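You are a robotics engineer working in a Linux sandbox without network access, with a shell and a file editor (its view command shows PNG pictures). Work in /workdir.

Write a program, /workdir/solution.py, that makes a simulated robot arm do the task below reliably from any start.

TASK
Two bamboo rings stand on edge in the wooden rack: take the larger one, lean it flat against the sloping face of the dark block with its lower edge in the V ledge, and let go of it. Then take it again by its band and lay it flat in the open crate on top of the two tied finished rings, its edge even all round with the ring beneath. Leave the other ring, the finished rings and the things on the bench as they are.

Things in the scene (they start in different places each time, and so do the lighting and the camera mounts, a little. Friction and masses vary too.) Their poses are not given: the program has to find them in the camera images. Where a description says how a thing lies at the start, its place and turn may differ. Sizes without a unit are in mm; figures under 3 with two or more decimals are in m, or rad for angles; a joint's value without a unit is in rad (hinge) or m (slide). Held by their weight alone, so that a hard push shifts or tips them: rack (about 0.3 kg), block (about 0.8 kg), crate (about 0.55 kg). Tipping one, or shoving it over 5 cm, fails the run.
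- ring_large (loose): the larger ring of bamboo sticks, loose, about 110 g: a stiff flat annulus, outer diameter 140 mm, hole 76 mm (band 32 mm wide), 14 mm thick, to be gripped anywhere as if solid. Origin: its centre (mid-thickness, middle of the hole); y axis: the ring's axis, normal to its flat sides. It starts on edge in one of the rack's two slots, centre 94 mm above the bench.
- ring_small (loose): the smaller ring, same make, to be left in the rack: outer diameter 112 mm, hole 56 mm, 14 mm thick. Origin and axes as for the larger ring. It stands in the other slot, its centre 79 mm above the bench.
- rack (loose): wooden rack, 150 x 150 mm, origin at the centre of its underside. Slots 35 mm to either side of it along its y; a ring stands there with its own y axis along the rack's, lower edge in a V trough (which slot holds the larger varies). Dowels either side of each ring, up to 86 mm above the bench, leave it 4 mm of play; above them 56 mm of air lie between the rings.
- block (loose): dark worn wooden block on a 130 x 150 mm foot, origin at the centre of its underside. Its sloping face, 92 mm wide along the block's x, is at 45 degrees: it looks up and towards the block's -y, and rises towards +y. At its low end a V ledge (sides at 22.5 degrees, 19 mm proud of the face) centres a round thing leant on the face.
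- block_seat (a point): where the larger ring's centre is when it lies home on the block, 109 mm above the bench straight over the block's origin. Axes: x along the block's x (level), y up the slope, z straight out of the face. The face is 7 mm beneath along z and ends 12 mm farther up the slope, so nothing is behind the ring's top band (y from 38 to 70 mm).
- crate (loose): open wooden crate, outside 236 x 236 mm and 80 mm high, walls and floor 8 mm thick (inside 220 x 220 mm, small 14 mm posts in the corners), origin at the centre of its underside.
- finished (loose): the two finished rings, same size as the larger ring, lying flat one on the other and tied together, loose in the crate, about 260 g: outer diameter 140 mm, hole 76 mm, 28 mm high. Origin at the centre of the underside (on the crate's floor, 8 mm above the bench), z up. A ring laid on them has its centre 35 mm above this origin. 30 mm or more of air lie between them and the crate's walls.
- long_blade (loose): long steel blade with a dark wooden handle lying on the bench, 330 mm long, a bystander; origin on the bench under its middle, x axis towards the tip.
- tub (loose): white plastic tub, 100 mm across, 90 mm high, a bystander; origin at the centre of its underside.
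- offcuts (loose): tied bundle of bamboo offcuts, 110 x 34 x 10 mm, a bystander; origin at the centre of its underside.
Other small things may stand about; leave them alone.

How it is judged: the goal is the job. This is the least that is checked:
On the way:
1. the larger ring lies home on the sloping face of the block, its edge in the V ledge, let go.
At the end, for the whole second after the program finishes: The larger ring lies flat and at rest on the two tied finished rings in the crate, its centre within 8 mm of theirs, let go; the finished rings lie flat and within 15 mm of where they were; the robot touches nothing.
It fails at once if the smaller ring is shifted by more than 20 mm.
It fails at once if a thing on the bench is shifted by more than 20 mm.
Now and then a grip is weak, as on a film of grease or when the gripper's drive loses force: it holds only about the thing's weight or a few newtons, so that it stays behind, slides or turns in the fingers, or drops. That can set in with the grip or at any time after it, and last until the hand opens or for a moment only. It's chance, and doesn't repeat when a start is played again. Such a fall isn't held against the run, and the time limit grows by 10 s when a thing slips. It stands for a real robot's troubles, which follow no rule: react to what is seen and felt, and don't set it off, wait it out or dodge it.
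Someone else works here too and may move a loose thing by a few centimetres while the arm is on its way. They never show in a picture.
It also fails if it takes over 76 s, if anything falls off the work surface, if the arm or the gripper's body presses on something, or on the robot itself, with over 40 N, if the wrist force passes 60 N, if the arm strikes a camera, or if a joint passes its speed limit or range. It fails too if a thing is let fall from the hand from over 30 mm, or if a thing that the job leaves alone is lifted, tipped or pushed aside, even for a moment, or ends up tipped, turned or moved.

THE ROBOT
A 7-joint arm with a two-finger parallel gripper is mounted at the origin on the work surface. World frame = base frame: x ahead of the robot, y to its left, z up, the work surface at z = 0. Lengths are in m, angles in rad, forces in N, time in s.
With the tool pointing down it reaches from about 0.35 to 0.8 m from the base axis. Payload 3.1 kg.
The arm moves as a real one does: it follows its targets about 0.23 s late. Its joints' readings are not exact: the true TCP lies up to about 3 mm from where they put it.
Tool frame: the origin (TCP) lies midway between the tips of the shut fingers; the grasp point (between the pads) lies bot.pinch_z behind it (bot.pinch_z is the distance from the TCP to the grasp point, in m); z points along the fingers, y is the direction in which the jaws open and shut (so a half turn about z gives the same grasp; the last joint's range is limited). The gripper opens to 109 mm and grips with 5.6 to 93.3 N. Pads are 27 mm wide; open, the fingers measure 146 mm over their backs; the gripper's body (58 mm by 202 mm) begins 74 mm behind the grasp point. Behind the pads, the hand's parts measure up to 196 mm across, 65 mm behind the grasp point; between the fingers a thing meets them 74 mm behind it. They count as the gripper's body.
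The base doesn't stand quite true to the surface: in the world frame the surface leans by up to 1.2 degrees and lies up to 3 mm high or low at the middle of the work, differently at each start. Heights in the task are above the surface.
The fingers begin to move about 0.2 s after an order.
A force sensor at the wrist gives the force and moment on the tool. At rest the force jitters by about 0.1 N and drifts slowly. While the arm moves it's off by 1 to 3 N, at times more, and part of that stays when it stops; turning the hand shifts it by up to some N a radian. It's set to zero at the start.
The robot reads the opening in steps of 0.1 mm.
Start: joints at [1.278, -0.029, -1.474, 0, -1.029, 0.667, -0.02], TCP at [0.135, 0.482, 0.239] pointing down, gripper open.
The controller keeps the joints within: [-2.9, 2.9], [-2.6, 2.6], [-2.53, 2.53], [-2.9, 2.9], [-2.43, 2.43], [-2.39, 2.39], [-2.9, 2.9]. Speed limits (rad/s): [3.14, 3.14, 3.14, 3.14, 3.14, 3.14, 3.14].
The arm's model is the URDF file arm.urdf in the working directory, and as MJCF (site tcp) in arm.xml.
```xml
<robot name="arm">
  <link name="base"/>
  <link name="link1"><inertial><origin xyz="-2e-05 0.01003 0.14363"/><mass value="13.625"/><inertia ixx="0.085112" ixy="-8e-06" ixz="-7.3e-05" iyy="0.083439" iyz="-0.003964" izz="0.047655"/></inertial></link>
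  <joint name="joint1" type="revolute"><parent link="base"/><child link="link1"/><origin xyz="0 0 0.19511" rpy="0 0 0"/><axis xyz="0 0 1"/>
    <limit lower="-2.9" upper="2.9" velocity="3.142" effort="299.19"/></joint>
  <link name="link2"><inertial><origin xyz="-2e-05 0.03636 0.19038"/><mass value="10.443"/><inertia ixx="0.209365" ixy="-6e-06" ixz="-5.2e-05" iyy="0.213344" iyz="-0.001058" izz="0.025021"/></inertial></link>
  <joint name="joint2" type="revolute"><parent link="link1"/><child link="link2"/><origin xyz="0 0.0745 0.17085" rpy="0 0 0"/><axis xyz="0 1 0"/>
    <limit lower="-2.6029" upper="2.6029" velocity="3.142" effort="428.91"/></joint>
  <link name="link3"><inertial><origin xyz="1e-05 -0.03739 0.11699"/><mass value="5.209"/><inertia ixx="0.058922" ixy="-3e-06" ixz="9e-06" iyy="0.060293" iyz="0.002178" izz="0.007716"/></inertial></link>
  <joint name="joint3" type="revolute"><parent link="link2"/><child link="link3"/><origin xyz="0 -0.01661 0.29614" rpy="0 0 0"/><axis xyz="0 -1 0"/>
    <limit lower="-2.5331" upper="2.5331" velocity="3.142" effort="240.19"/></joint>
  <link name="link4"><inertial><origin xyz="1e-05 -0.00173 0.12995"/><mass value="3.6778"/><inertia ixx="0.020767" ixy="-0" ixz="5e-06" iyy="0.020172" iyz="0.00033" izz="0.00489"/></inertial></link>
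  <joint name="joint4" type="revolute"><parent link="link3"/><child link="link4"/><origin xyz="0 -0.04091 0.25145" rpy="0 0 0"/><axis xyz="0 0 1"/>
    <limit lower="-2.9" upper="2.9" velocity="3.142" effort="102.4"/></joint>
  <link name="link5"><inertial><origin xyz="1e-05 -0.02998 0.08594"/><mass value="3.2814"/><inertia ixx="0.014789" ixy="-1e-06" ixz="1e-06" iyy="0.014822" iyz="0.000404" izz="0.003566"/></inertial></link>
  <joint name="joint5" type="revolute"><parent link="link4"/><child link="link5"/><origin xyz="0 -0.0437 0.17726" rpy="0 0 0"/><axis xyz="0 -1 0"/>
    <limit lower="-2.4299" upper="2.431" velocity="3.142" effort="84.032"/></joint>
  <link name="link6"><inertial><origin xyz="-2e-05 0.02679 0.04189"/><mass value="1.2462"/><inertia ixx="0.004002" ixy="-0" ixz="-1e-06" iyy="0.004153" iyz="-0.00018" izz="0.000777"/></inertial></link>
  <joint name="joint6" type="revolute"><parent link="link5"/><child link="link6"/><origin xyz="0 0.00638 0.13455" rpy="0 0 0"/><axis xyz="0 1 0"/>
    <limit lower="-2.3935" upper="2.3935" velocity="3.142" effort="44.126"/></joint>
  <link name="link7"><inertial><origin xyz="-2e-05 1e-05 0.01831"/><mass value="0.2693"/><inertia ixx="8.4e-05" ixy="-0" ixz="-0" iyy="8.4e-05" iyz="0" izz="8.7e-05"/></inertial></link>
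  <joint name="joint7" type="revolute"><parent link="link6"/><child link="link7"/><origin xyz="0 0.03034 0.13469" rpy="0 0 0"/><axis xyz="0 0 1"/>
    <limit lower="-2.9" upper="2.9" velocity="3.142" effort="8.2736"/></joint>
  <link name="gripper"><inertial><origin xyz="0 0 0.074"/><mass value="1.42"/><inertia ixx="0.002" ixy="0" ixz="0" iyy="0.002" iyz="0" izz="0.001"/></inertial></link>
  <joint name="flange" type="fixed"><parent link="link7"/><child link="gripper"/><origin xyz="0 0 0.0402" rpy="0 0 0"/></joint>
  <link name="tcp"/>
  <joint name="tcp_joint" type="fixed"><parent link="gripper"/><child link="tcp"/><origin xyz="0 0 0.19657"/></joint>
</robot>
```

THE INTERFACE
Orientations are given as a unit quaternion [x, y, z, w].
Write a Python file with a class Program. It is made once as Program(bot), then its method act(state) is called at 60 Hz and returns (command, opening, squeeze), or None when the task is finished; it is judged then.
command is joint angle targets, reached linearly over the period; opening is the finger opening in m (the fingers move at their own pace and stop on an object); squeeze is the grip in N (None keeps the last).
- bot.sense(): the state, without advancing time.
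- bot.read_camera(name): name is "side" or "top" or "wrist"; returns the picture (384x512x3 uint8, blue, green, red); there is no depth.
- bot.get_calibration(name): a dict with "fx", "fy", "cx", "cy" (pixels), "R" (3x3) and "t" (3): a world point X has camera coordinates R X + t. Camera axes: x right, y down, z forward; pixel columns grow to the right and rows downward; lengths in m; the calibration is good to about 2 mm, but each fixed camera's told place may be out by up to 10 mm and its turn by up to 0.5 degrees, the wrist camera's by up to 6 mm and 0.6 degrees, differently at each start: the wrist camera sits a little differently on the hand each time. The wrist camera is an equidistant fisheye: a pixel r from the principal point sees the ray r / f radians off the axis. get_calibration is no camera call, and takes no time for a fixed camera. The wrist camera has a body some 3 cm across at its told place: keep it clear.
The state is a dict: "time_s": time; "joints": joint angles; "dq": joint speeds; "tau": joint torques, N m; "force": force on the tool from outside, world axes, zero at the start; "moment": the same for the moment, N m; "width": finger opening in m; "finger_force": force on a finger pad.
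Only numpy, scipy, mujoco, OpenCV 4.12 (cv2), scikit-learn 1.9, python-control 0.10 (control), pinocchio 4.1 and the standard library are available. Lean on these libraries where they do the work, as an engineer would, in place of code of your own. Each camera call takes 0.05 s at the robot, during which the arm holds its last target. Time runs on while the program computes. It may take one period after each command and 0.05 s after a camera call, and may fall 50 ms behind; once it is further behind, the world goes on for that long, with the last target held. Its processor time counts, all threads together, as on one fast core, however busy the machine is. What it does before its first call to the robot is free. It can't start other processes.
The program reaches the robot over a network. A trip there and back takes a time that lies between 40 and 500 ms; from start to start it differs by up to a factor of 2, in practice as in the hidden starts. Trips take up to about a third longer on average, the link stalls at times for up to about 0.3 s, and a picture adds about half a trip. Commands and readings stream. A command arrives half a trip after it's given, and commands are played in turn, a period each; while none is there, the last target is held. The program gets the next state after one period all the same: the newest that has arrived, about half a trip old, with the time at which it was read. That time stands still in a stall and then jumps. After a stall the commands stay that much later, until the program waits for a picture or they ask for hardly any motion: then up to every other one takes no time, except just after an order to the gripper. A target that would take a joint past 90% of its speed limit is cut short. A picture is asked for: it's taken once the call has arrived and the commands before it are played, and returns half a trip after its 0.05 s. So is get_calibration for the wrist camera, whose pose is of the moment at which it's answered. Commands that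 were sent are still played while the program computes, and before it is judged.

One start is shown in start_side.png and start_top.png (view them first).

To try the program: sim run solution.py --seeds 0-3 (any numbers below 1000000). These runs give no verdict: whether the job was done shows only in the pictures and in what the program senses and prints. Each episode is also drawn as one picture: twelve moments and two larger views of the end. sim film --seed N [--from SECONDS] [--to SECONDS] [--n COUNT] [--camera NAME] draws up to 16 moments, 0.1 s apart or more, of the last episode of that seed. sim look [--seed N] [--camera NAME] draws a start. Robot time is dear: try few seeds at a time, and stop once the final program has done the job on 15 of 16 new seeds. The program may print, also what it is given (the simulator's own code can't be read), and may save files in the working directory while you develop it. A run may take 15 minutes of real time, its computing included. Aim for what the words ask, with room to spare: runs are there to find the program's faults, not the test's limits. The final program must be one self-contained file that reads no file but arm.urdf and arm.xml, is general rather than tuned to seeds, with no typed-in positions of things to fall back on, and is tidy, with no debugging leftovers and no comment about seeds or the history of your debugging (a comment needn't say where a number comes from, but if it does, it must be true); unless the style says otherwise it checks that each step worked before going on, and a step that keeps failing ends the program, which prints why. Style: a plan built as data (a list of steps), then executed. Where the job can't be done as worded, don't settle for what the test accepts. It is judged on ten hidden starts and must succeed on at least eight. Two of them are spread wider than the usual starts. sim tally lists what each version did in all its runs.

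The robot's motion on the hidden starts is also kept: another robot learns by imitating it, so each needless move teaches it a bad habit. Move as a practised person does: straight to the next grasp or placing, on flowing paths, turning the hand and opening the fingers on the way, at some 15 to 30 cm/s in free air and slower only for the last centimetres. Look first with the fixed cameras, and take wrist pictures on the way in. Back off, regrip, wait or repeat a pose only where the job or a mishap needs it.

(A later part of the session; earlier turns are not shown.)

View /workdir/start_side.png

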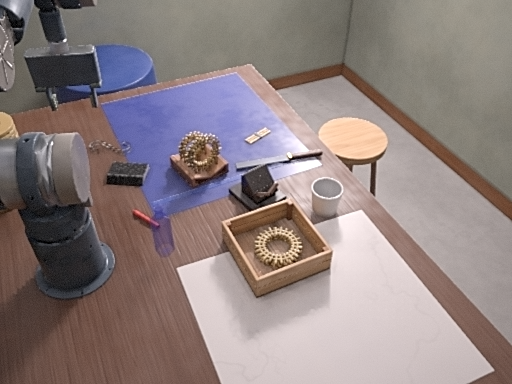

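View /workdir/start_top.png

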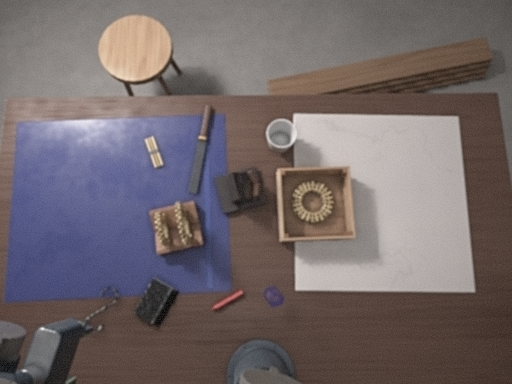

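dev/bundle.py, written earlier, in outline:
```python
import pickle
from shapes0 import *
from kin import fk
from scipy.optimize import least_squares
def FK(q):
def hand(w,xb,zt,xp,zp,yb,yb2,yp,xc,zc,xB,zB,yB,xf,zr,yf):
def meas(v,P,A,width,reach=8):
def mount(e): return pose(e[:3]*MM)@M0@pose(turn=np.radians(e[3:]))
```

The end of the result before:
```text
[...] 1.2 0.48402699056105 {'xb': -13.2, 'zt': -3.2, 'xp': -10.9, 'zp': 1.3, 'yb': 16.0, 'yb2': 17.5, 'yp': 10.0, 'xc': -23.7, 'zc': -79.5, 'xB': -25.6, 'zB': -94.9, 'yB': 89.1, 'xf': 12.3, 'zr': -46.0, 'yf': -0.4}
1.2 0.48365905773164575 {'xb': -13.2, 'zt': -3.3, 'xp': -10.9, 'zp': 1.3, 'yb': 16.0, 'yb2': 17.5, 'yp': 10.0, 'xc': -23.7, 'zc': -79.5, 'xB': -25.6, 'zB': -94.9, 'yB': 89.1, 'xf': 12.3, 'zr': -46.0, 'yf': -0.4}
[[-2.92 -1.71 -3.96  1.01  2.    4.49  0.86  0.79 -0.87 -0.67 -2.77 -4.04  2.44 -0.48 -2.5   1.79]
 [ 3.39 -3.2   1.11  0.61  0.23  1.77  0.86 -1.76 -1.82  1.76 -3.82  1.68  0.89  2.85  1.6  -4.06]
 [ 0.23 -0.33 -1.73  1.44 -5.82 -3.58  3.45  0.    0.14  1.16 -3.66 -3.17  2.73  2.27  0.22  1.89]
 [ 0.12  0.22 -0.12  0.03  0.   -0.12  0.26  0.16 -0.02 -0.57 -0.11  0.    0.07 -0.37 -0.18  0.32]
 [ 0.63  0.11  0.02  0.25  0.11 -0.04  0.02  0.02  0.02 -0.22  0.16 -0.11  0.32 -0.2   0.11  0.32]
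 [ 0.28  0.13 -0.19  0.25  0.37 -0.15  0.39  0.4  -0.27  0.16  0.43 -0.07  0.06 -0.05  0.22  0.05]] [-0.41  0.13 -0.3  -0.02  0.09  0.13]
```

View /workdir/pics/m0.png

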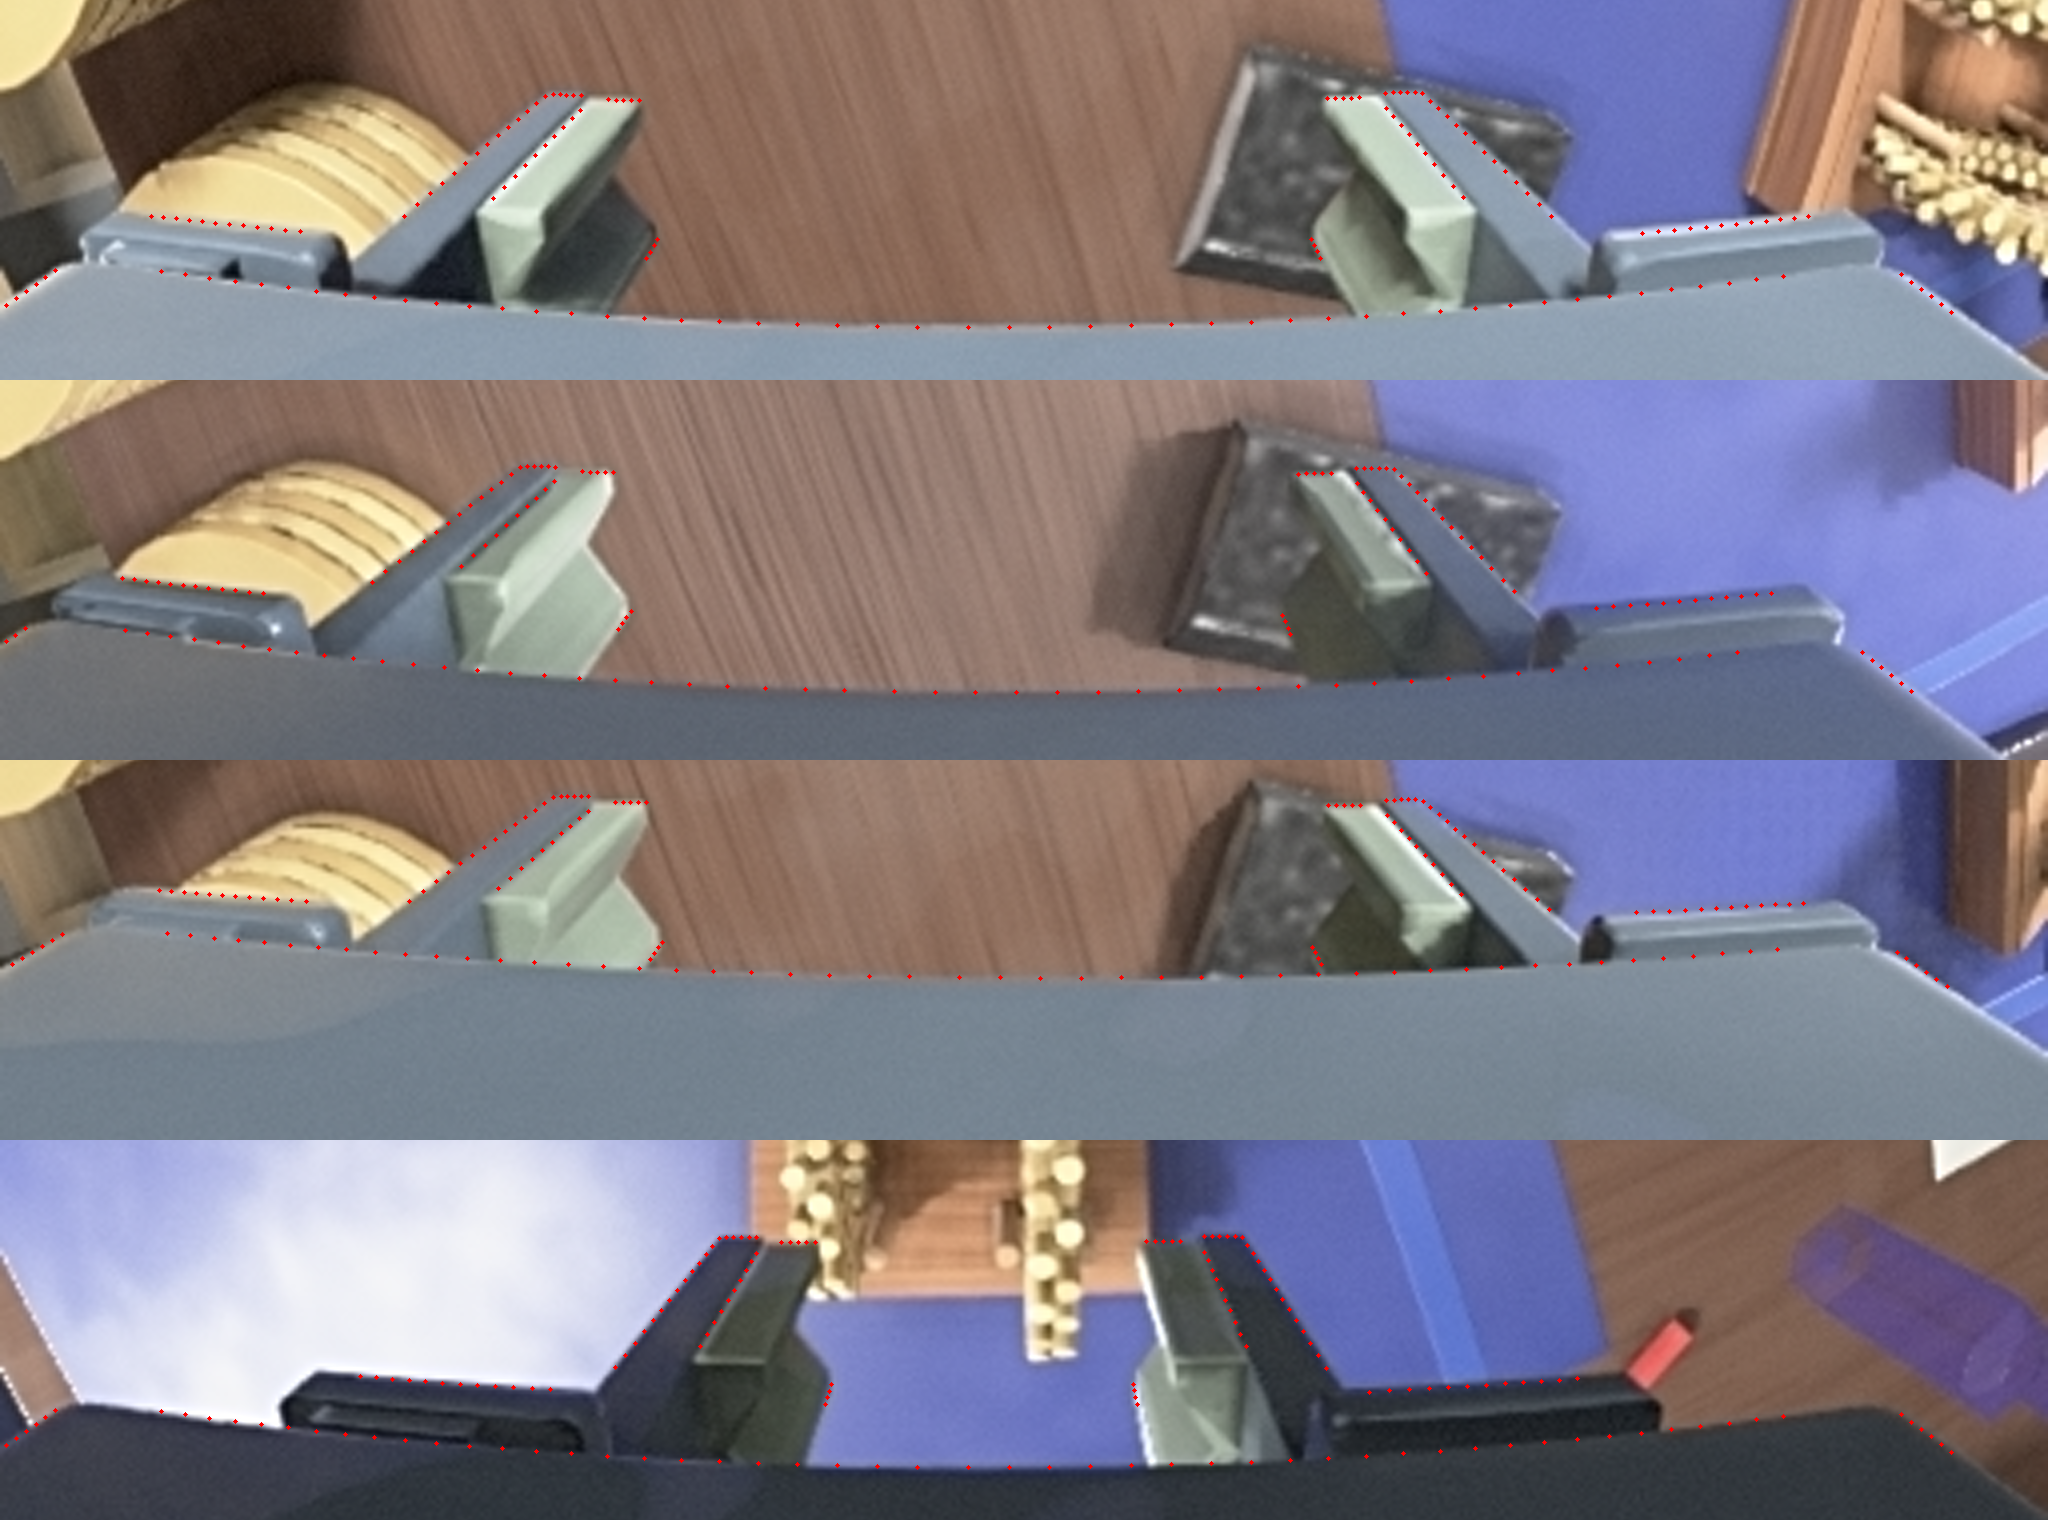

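```bash
cd /workdir; cat > dev/bundle2.py <<'E'
from bundle import *
h,E=pickle.load(open('data/hand.pkl','rb'))
def hand_body(w):
    o=w*500
    return Boxes([],[box((-26,26),(-100,100),(-170,-94))]+[box(x,sorted((s*(o+a),s*(o+b))),z) for s in(-1,1) for x,a,b,z in(((-13.5,13.5),0,18,(-80,0)),((-24,24),7,44,(-95,-78)))])
def blockb(fh,th,lo,ll,lt,l0,sw,sy0,sy1,sh,fy):
    return [box((-65,65),(-75+fy,75+fy),(0,fh)),box((-46,46),(lo,12),(-7-th,-7),SEAT)]+[box(sorted((s*l0,s*(l0+ll))),(-70-lt,-70),(-7,12),SEAT@pose(turn=(0,0,s*np.pi/8))) for s in(-1,1)]+[box((-sw,sw),(sy0,sy1),(fh,sh))]
def rackb(bh,L,t,z0,a):
    return [box((-75,75),(-75,75),(0,bh))]+[box(sorted((0,s*L)),(-75,75),(-t,0),pose((0,0,z0*MM),(0,-s*np.radians(a),0))) for s in(-1,1)]
def crateb(o,i,H):
    return [box((-o,o),(-o,o),(0,H))]
def pts(bx,cnt):
    R=[]
    for (frame,half),c in zip(bx,cnt):
        for k,si,sj in itertools.product(range(3),(-1,1),(-1,1)):
            i,j=(k+1)%3,(k+2)%3;along,a,b=frame[:3,k],si*frame[:3,i],sj*frame[:3,j]
            s=(np.arange(c[k])+.5)/max(c[k],1)*2-1
            P=frame[:3,3]+half[i]*a+half[j]*b+s[:,None]*half[k]*along
            R.append(np.stack([P,P*0+along,P*0+a,P*0+b],1))
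    return np.concatenate(R)
def run(fn,hp,x0,idx,extra,name):
    Vs=[View(pics[i][0],pics[i][2],M0,True) for i in idx];F=[FK(pics[i][1]['joints']) for i in idx]
    h0=np.array(list(hp.values()),float);n=len(h0);cnt=[(2*b[1]/.005).astype(int) for b in fn(*h0)]
    z=np.r_[h0,x0,0,0,E[0],np.zeros(3*len(idx))];z0=z.copy()
    def un(z):
        T=pose(z[n:n+3]*MM,np.radians([z[n+4],z[n+5],0]))@pose(turn=(0,0,np.radians(z[n+3])))
        for k,(v,f) in enumerate(zip(Vs,F)):v.camera=pose(z[n+12+3*k:n+15+3*k]*MM)@f@mount(z[n+6:n+12])
        r=pts(fn(*z[:n]),cnt);return T,r
    for width in (4,3,3,2,2,1.5,1.2,1.2):
        T,r=un(z);C=[];B=Boxes([],fn(*z[:n]))
        for v,f,i in zip(Vs,F,idx):
            P=apply(T,r[:,0]);A,a,b=[r[:,k]@T[:3,:3].T for k in(1,2,3)];eye=v.camera[:3,3]
            keep=~hidden([(B,T),(hand_body(pics[i][1]['width']),f)]+extra(T),eye,P+.0005*(a+b))
            C.append((keep,*meas(v,P[keep],A[keep],width)))
        def res(z):
            T,r=un(z);P=apply(T,r[:,0])
            return np.concatenate([((v.project(P[k])-q)*nn).sum(1)*w for v,(k,q,nn,w) in zip(Vs,C)]+[(z-z0)/np.r_[[5]*n,20,20,5,10,.7,.7,.7,.7,.7,.2,.2,.2,[.3]*(3*len(idx))]])
        R=least_squares(res,z,loss='soft_l1',max_nfev=6);z=R.x
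    print(R.fun.std(),dict(zip(hp,z[:n].round(1).tolist())),z[n:n+6],z[n+6:n+12],z[n+12:])
    T,r=un(z);t=[]
    for v,i,c in zip(Vs,idx,C):
        o=cv2.resize(pics[i][0],None,fx=4,fy=4,interpolation=cv2.INTER_CUBIC);P=v.project(apply(T,r[:,0])[c[0]])
        for p in P:cv2.circle(o,tuple(np.rint((p+.5)*4-.5).astype(int)),1,(0,255,0),-1)
        t.append(crop(o,P.mean(0)))
    cv2.imwrite(name,tile(t[:6],3))
run(blockb,dict(fh=14,th=24,lo=-88,ll=48,lt=10,l0=-29,sw=40,sy0=-35,sy1=30,sh=76,fy=0),[560,-12,2,6.5],[2,4,5,6,7,9,1,8,10],lambda T:[],'pics/m0.png')
RL,RS=Ring(146,70,18),Ring(118,50,18)
run(rackb,dict(bh=10,L=76,t=10,z0=18.2,a=22.5),[505,328,0,-22],[1,2,3,9,4,6],lambda T:[(RL,T@pose((0,-.035,.094),(np.pi/2,0,0))),(RS,T@pose((0,.035,.079),(np.pi/2,0,0)))],'pics/m1.png')
E
OMP_NUM_THREADS=1 python dev/bundle2.py
```

View /workdir/pics/m0.png

View /workdir/pics/m1.png

```text
0.967148146789518 {'fh': 17.7, 'th': 26.8, 'lo': -86.6, 'll': 45.6, 'lt': 9.3, 'l0': -29.2, 'sw': 44.2, 'sy0': -36.2, 'sy1': 22.5, 'sh': 64.7, 'fy': 1.7} [559.32 -13.09   1.07   6.68   0.69  -0.06] [3.2  2.62 0.43 0.28 0.47 0.1 ] [-1.1   0.76 -0.29  0.26 -0.28 -0.16  0.18  0.12  0.18  0.28  0.12 -0.25 -1.59 -0.41 -0.12  0.91 -0.16  1.75 -1.76  0.17  0.07  1.37  0.38 -0.1  -0.47 -2.09  0.36]
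0.6384896929813885 {'bh': 0.3, 'L': 77.9, 't': -0.0, 'z0': 15.5, 'a': 17.5} [497.14 324.26  11.84 -21.8    0.94  -0.29] [-2.8   3.49  2.94  0.32  0.1   0.39] [-0.36 -0.24 -0.08 -0.04  0.03 -0.02  0.19  0.36  0.12  0.27  0.01  0.03  0.19  0.09 -0.07 -0.46 -0.19  0.  ]
```

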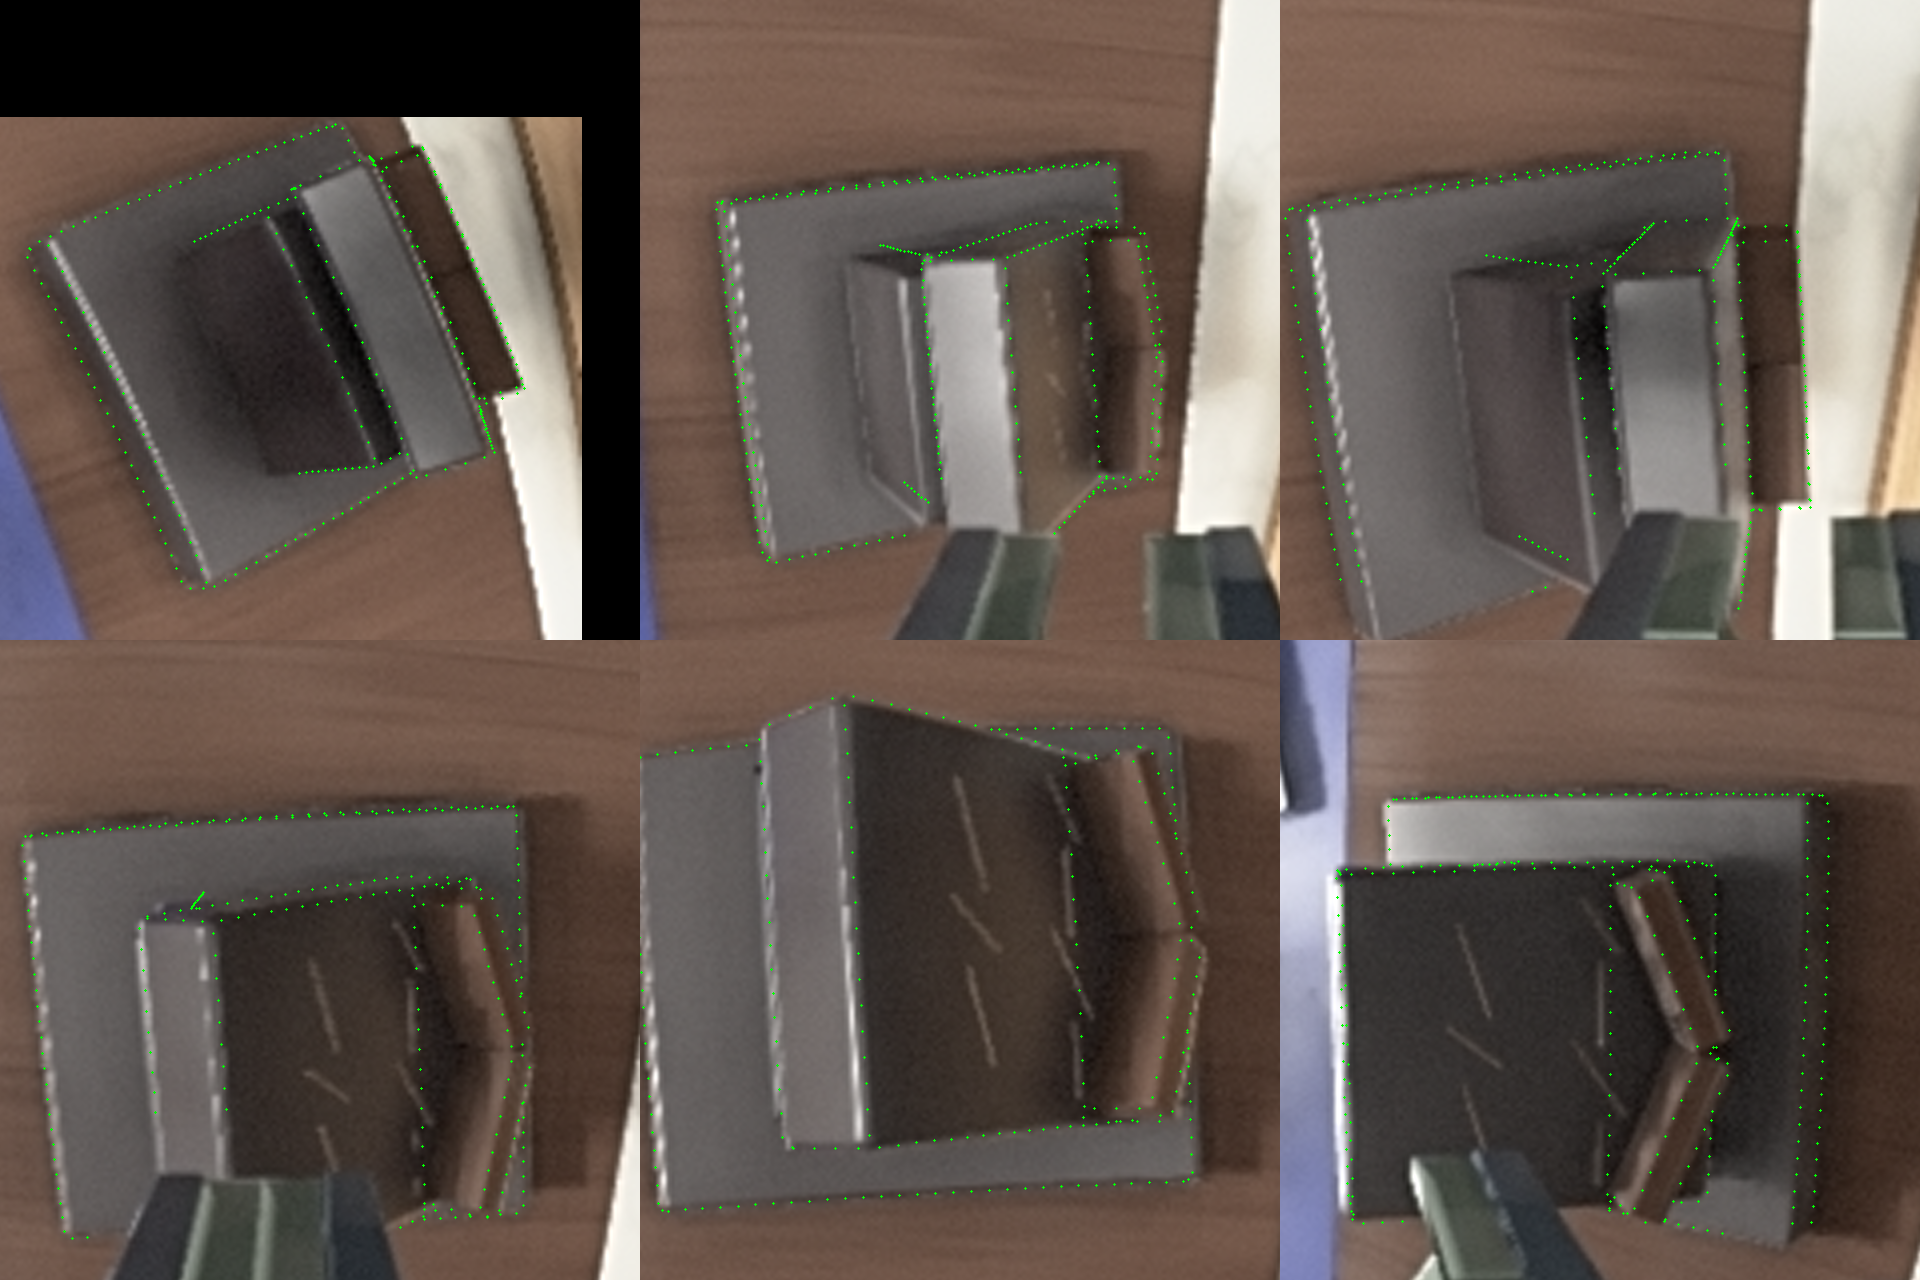

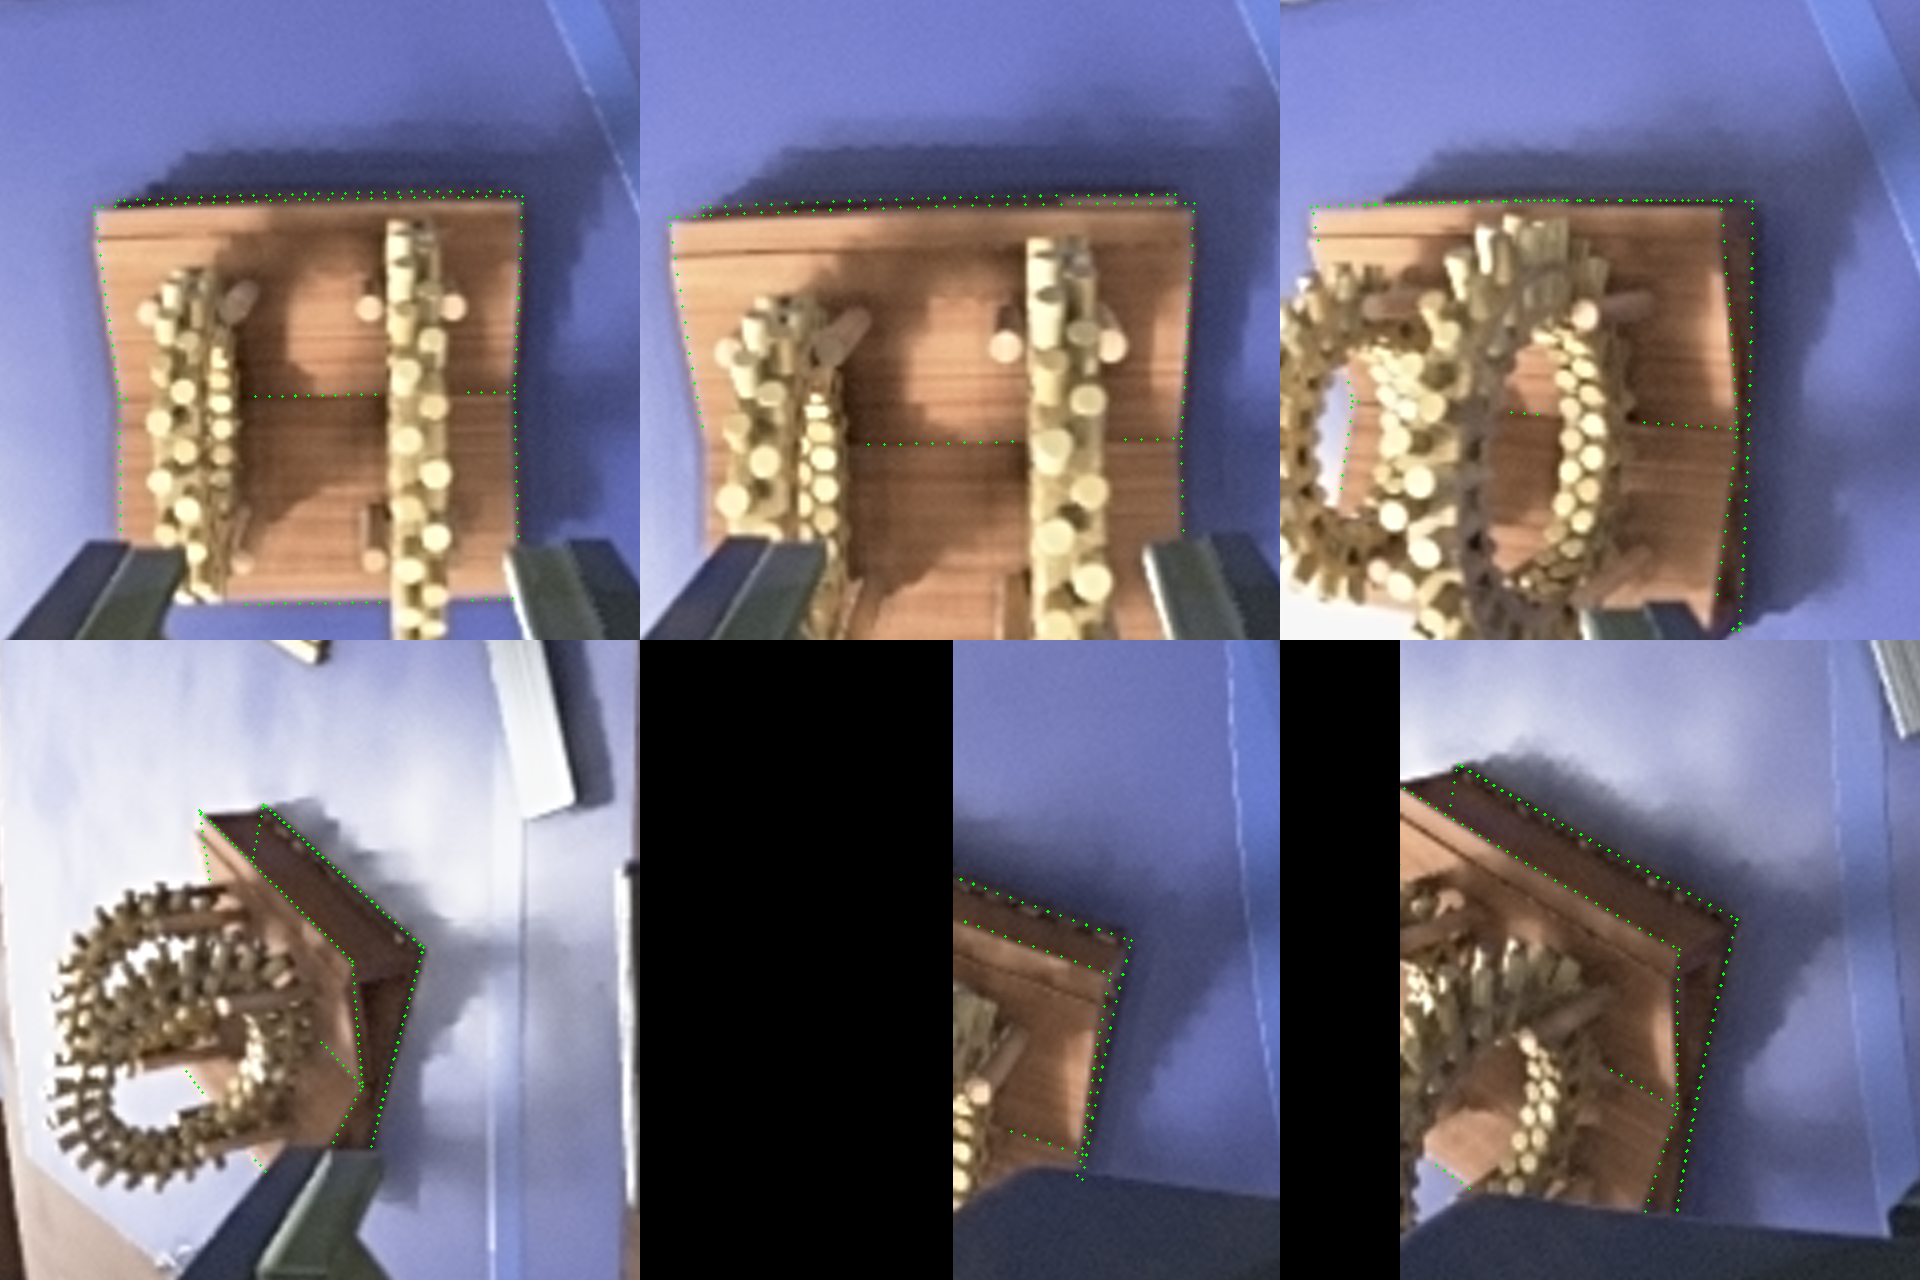

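```bash
cd /workdir; python - <<'E'
s=open('dev/bundle2.py').read()
s=s.replace("sh,fy):\n    return [box((-65,65),(-75+fy,75+fy),(0,fh)),box((-46,46),(lo,12),(-7-th,-7),SEAT)]","sh,bv,bf):\n    return [box((-65+bf,65-bf),(-75+bf,75-bf),(0,fh)),box((-46+bv,46-bv),(lo,12-bv),(-7-th,-7-bv),SEAT)]")
s=s.replace("(-7,12),SEAT@","(-7,12-bv),SEAT@")
s=s.replace("fh=14,th=24,lo=-88,ll=48,lt=10,l0=-29,sw=40,sy0=-35,sy1=30,sh=76,fy=0","fh=15,th=24,lo=-86,ll=45,lt=9,l0=-29,sw=40,sy0=-15,sy1=30,sh=76,bv=.7,bf=.7")
s=s.replace("def rackb(bh,L,t,z0,a):\n    return [box((-75,75),(-75,75),(0,bh))]+","def rackb(bh,L,t,z0,a,H,xi,bv):\n    return [box((-75+bv,75-bv),(-75+bv,75-bv),(0,bh))]+[box(sorted((s*xi,s*(75-bv))),(-75+bv,75-bv),(bh,H)) for s in(-1,1)]+")
s=s.replace("dict(bh=10,L=76,t=10,z0=18.2,a=22.5),[505,328,0,-22]","dict(bh=10,L=68,t=8,z0=18.2,a=22.5,H=45,xi=64,bv=.5),[498,325,3,-22]")
s=s.replace("np.zeros(3*len(idx))]","np.zeros(8)]").replace("[.3]*(3*len(idx))","[.1]*7,.3")
s=s.replace("for k,(v,f) in enumerate(zip(Vs,F)):v.camera=pose(z[n+12+3*k:n+15+3*k]*MM)@f@mount(z[n+6:n+12])","for v,i in zip(Vs,idx):v.camera=FK(pics[i][1]['joints']+np.radians(z[n+12:n+19]))@mount(z[n+6:n+12]);v.focal=np.ones(2)*pics[0][2]['fx']*(1+z[-1]/100)")
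s=s.replace("[[5]*n,","[[2]*n,").replace("(4,3,3,2,2,1.5,1.2,1.2)","(3,2,2,1.5,1.5,1.2,1.2,1,1)")
open('dev/bundle2.py','w').write(s)
E
OMP_NUM_THREADS=1 python dev/bundle2.py
```

View /workdir/pics/m0.png

```text
0.7746785152992008 {'fh': 17.7, 'th': 27.4, 'lo': -86.8, 'll': 44.7, 'lt': 9.6, 'l0': -29.3, 'sw': 39.8, 'sy0': -15.2, 'sy1': 32.4, 'sh': 79.5, 'bv': 1.2, 'bf': 1.1} [565.63  -8.45   4.88   6.65   1.66   0.09] [-3.83  2.31  0.23  0.56  0.14  0.04] [-0.   -0.12 -0.09  0.1  -0.03  0.23 -0.01  0.77]
0.5470106711475053 {'bh': 0.2, 'L': 77.2, 't': -0.1, 'z0': 17.9, 'a': 17.5, 'H': 40.6, 'xi': 73.4, 'bv': 1.6} [497.04 324.41  12.86 -21.55   0.45   0.15] [-3.08  3.51  3.9   0.41  0.11  0.27] [ 0.    0.04  0.14  0.17 -0.08  0.13  0.01 -0.29]
```

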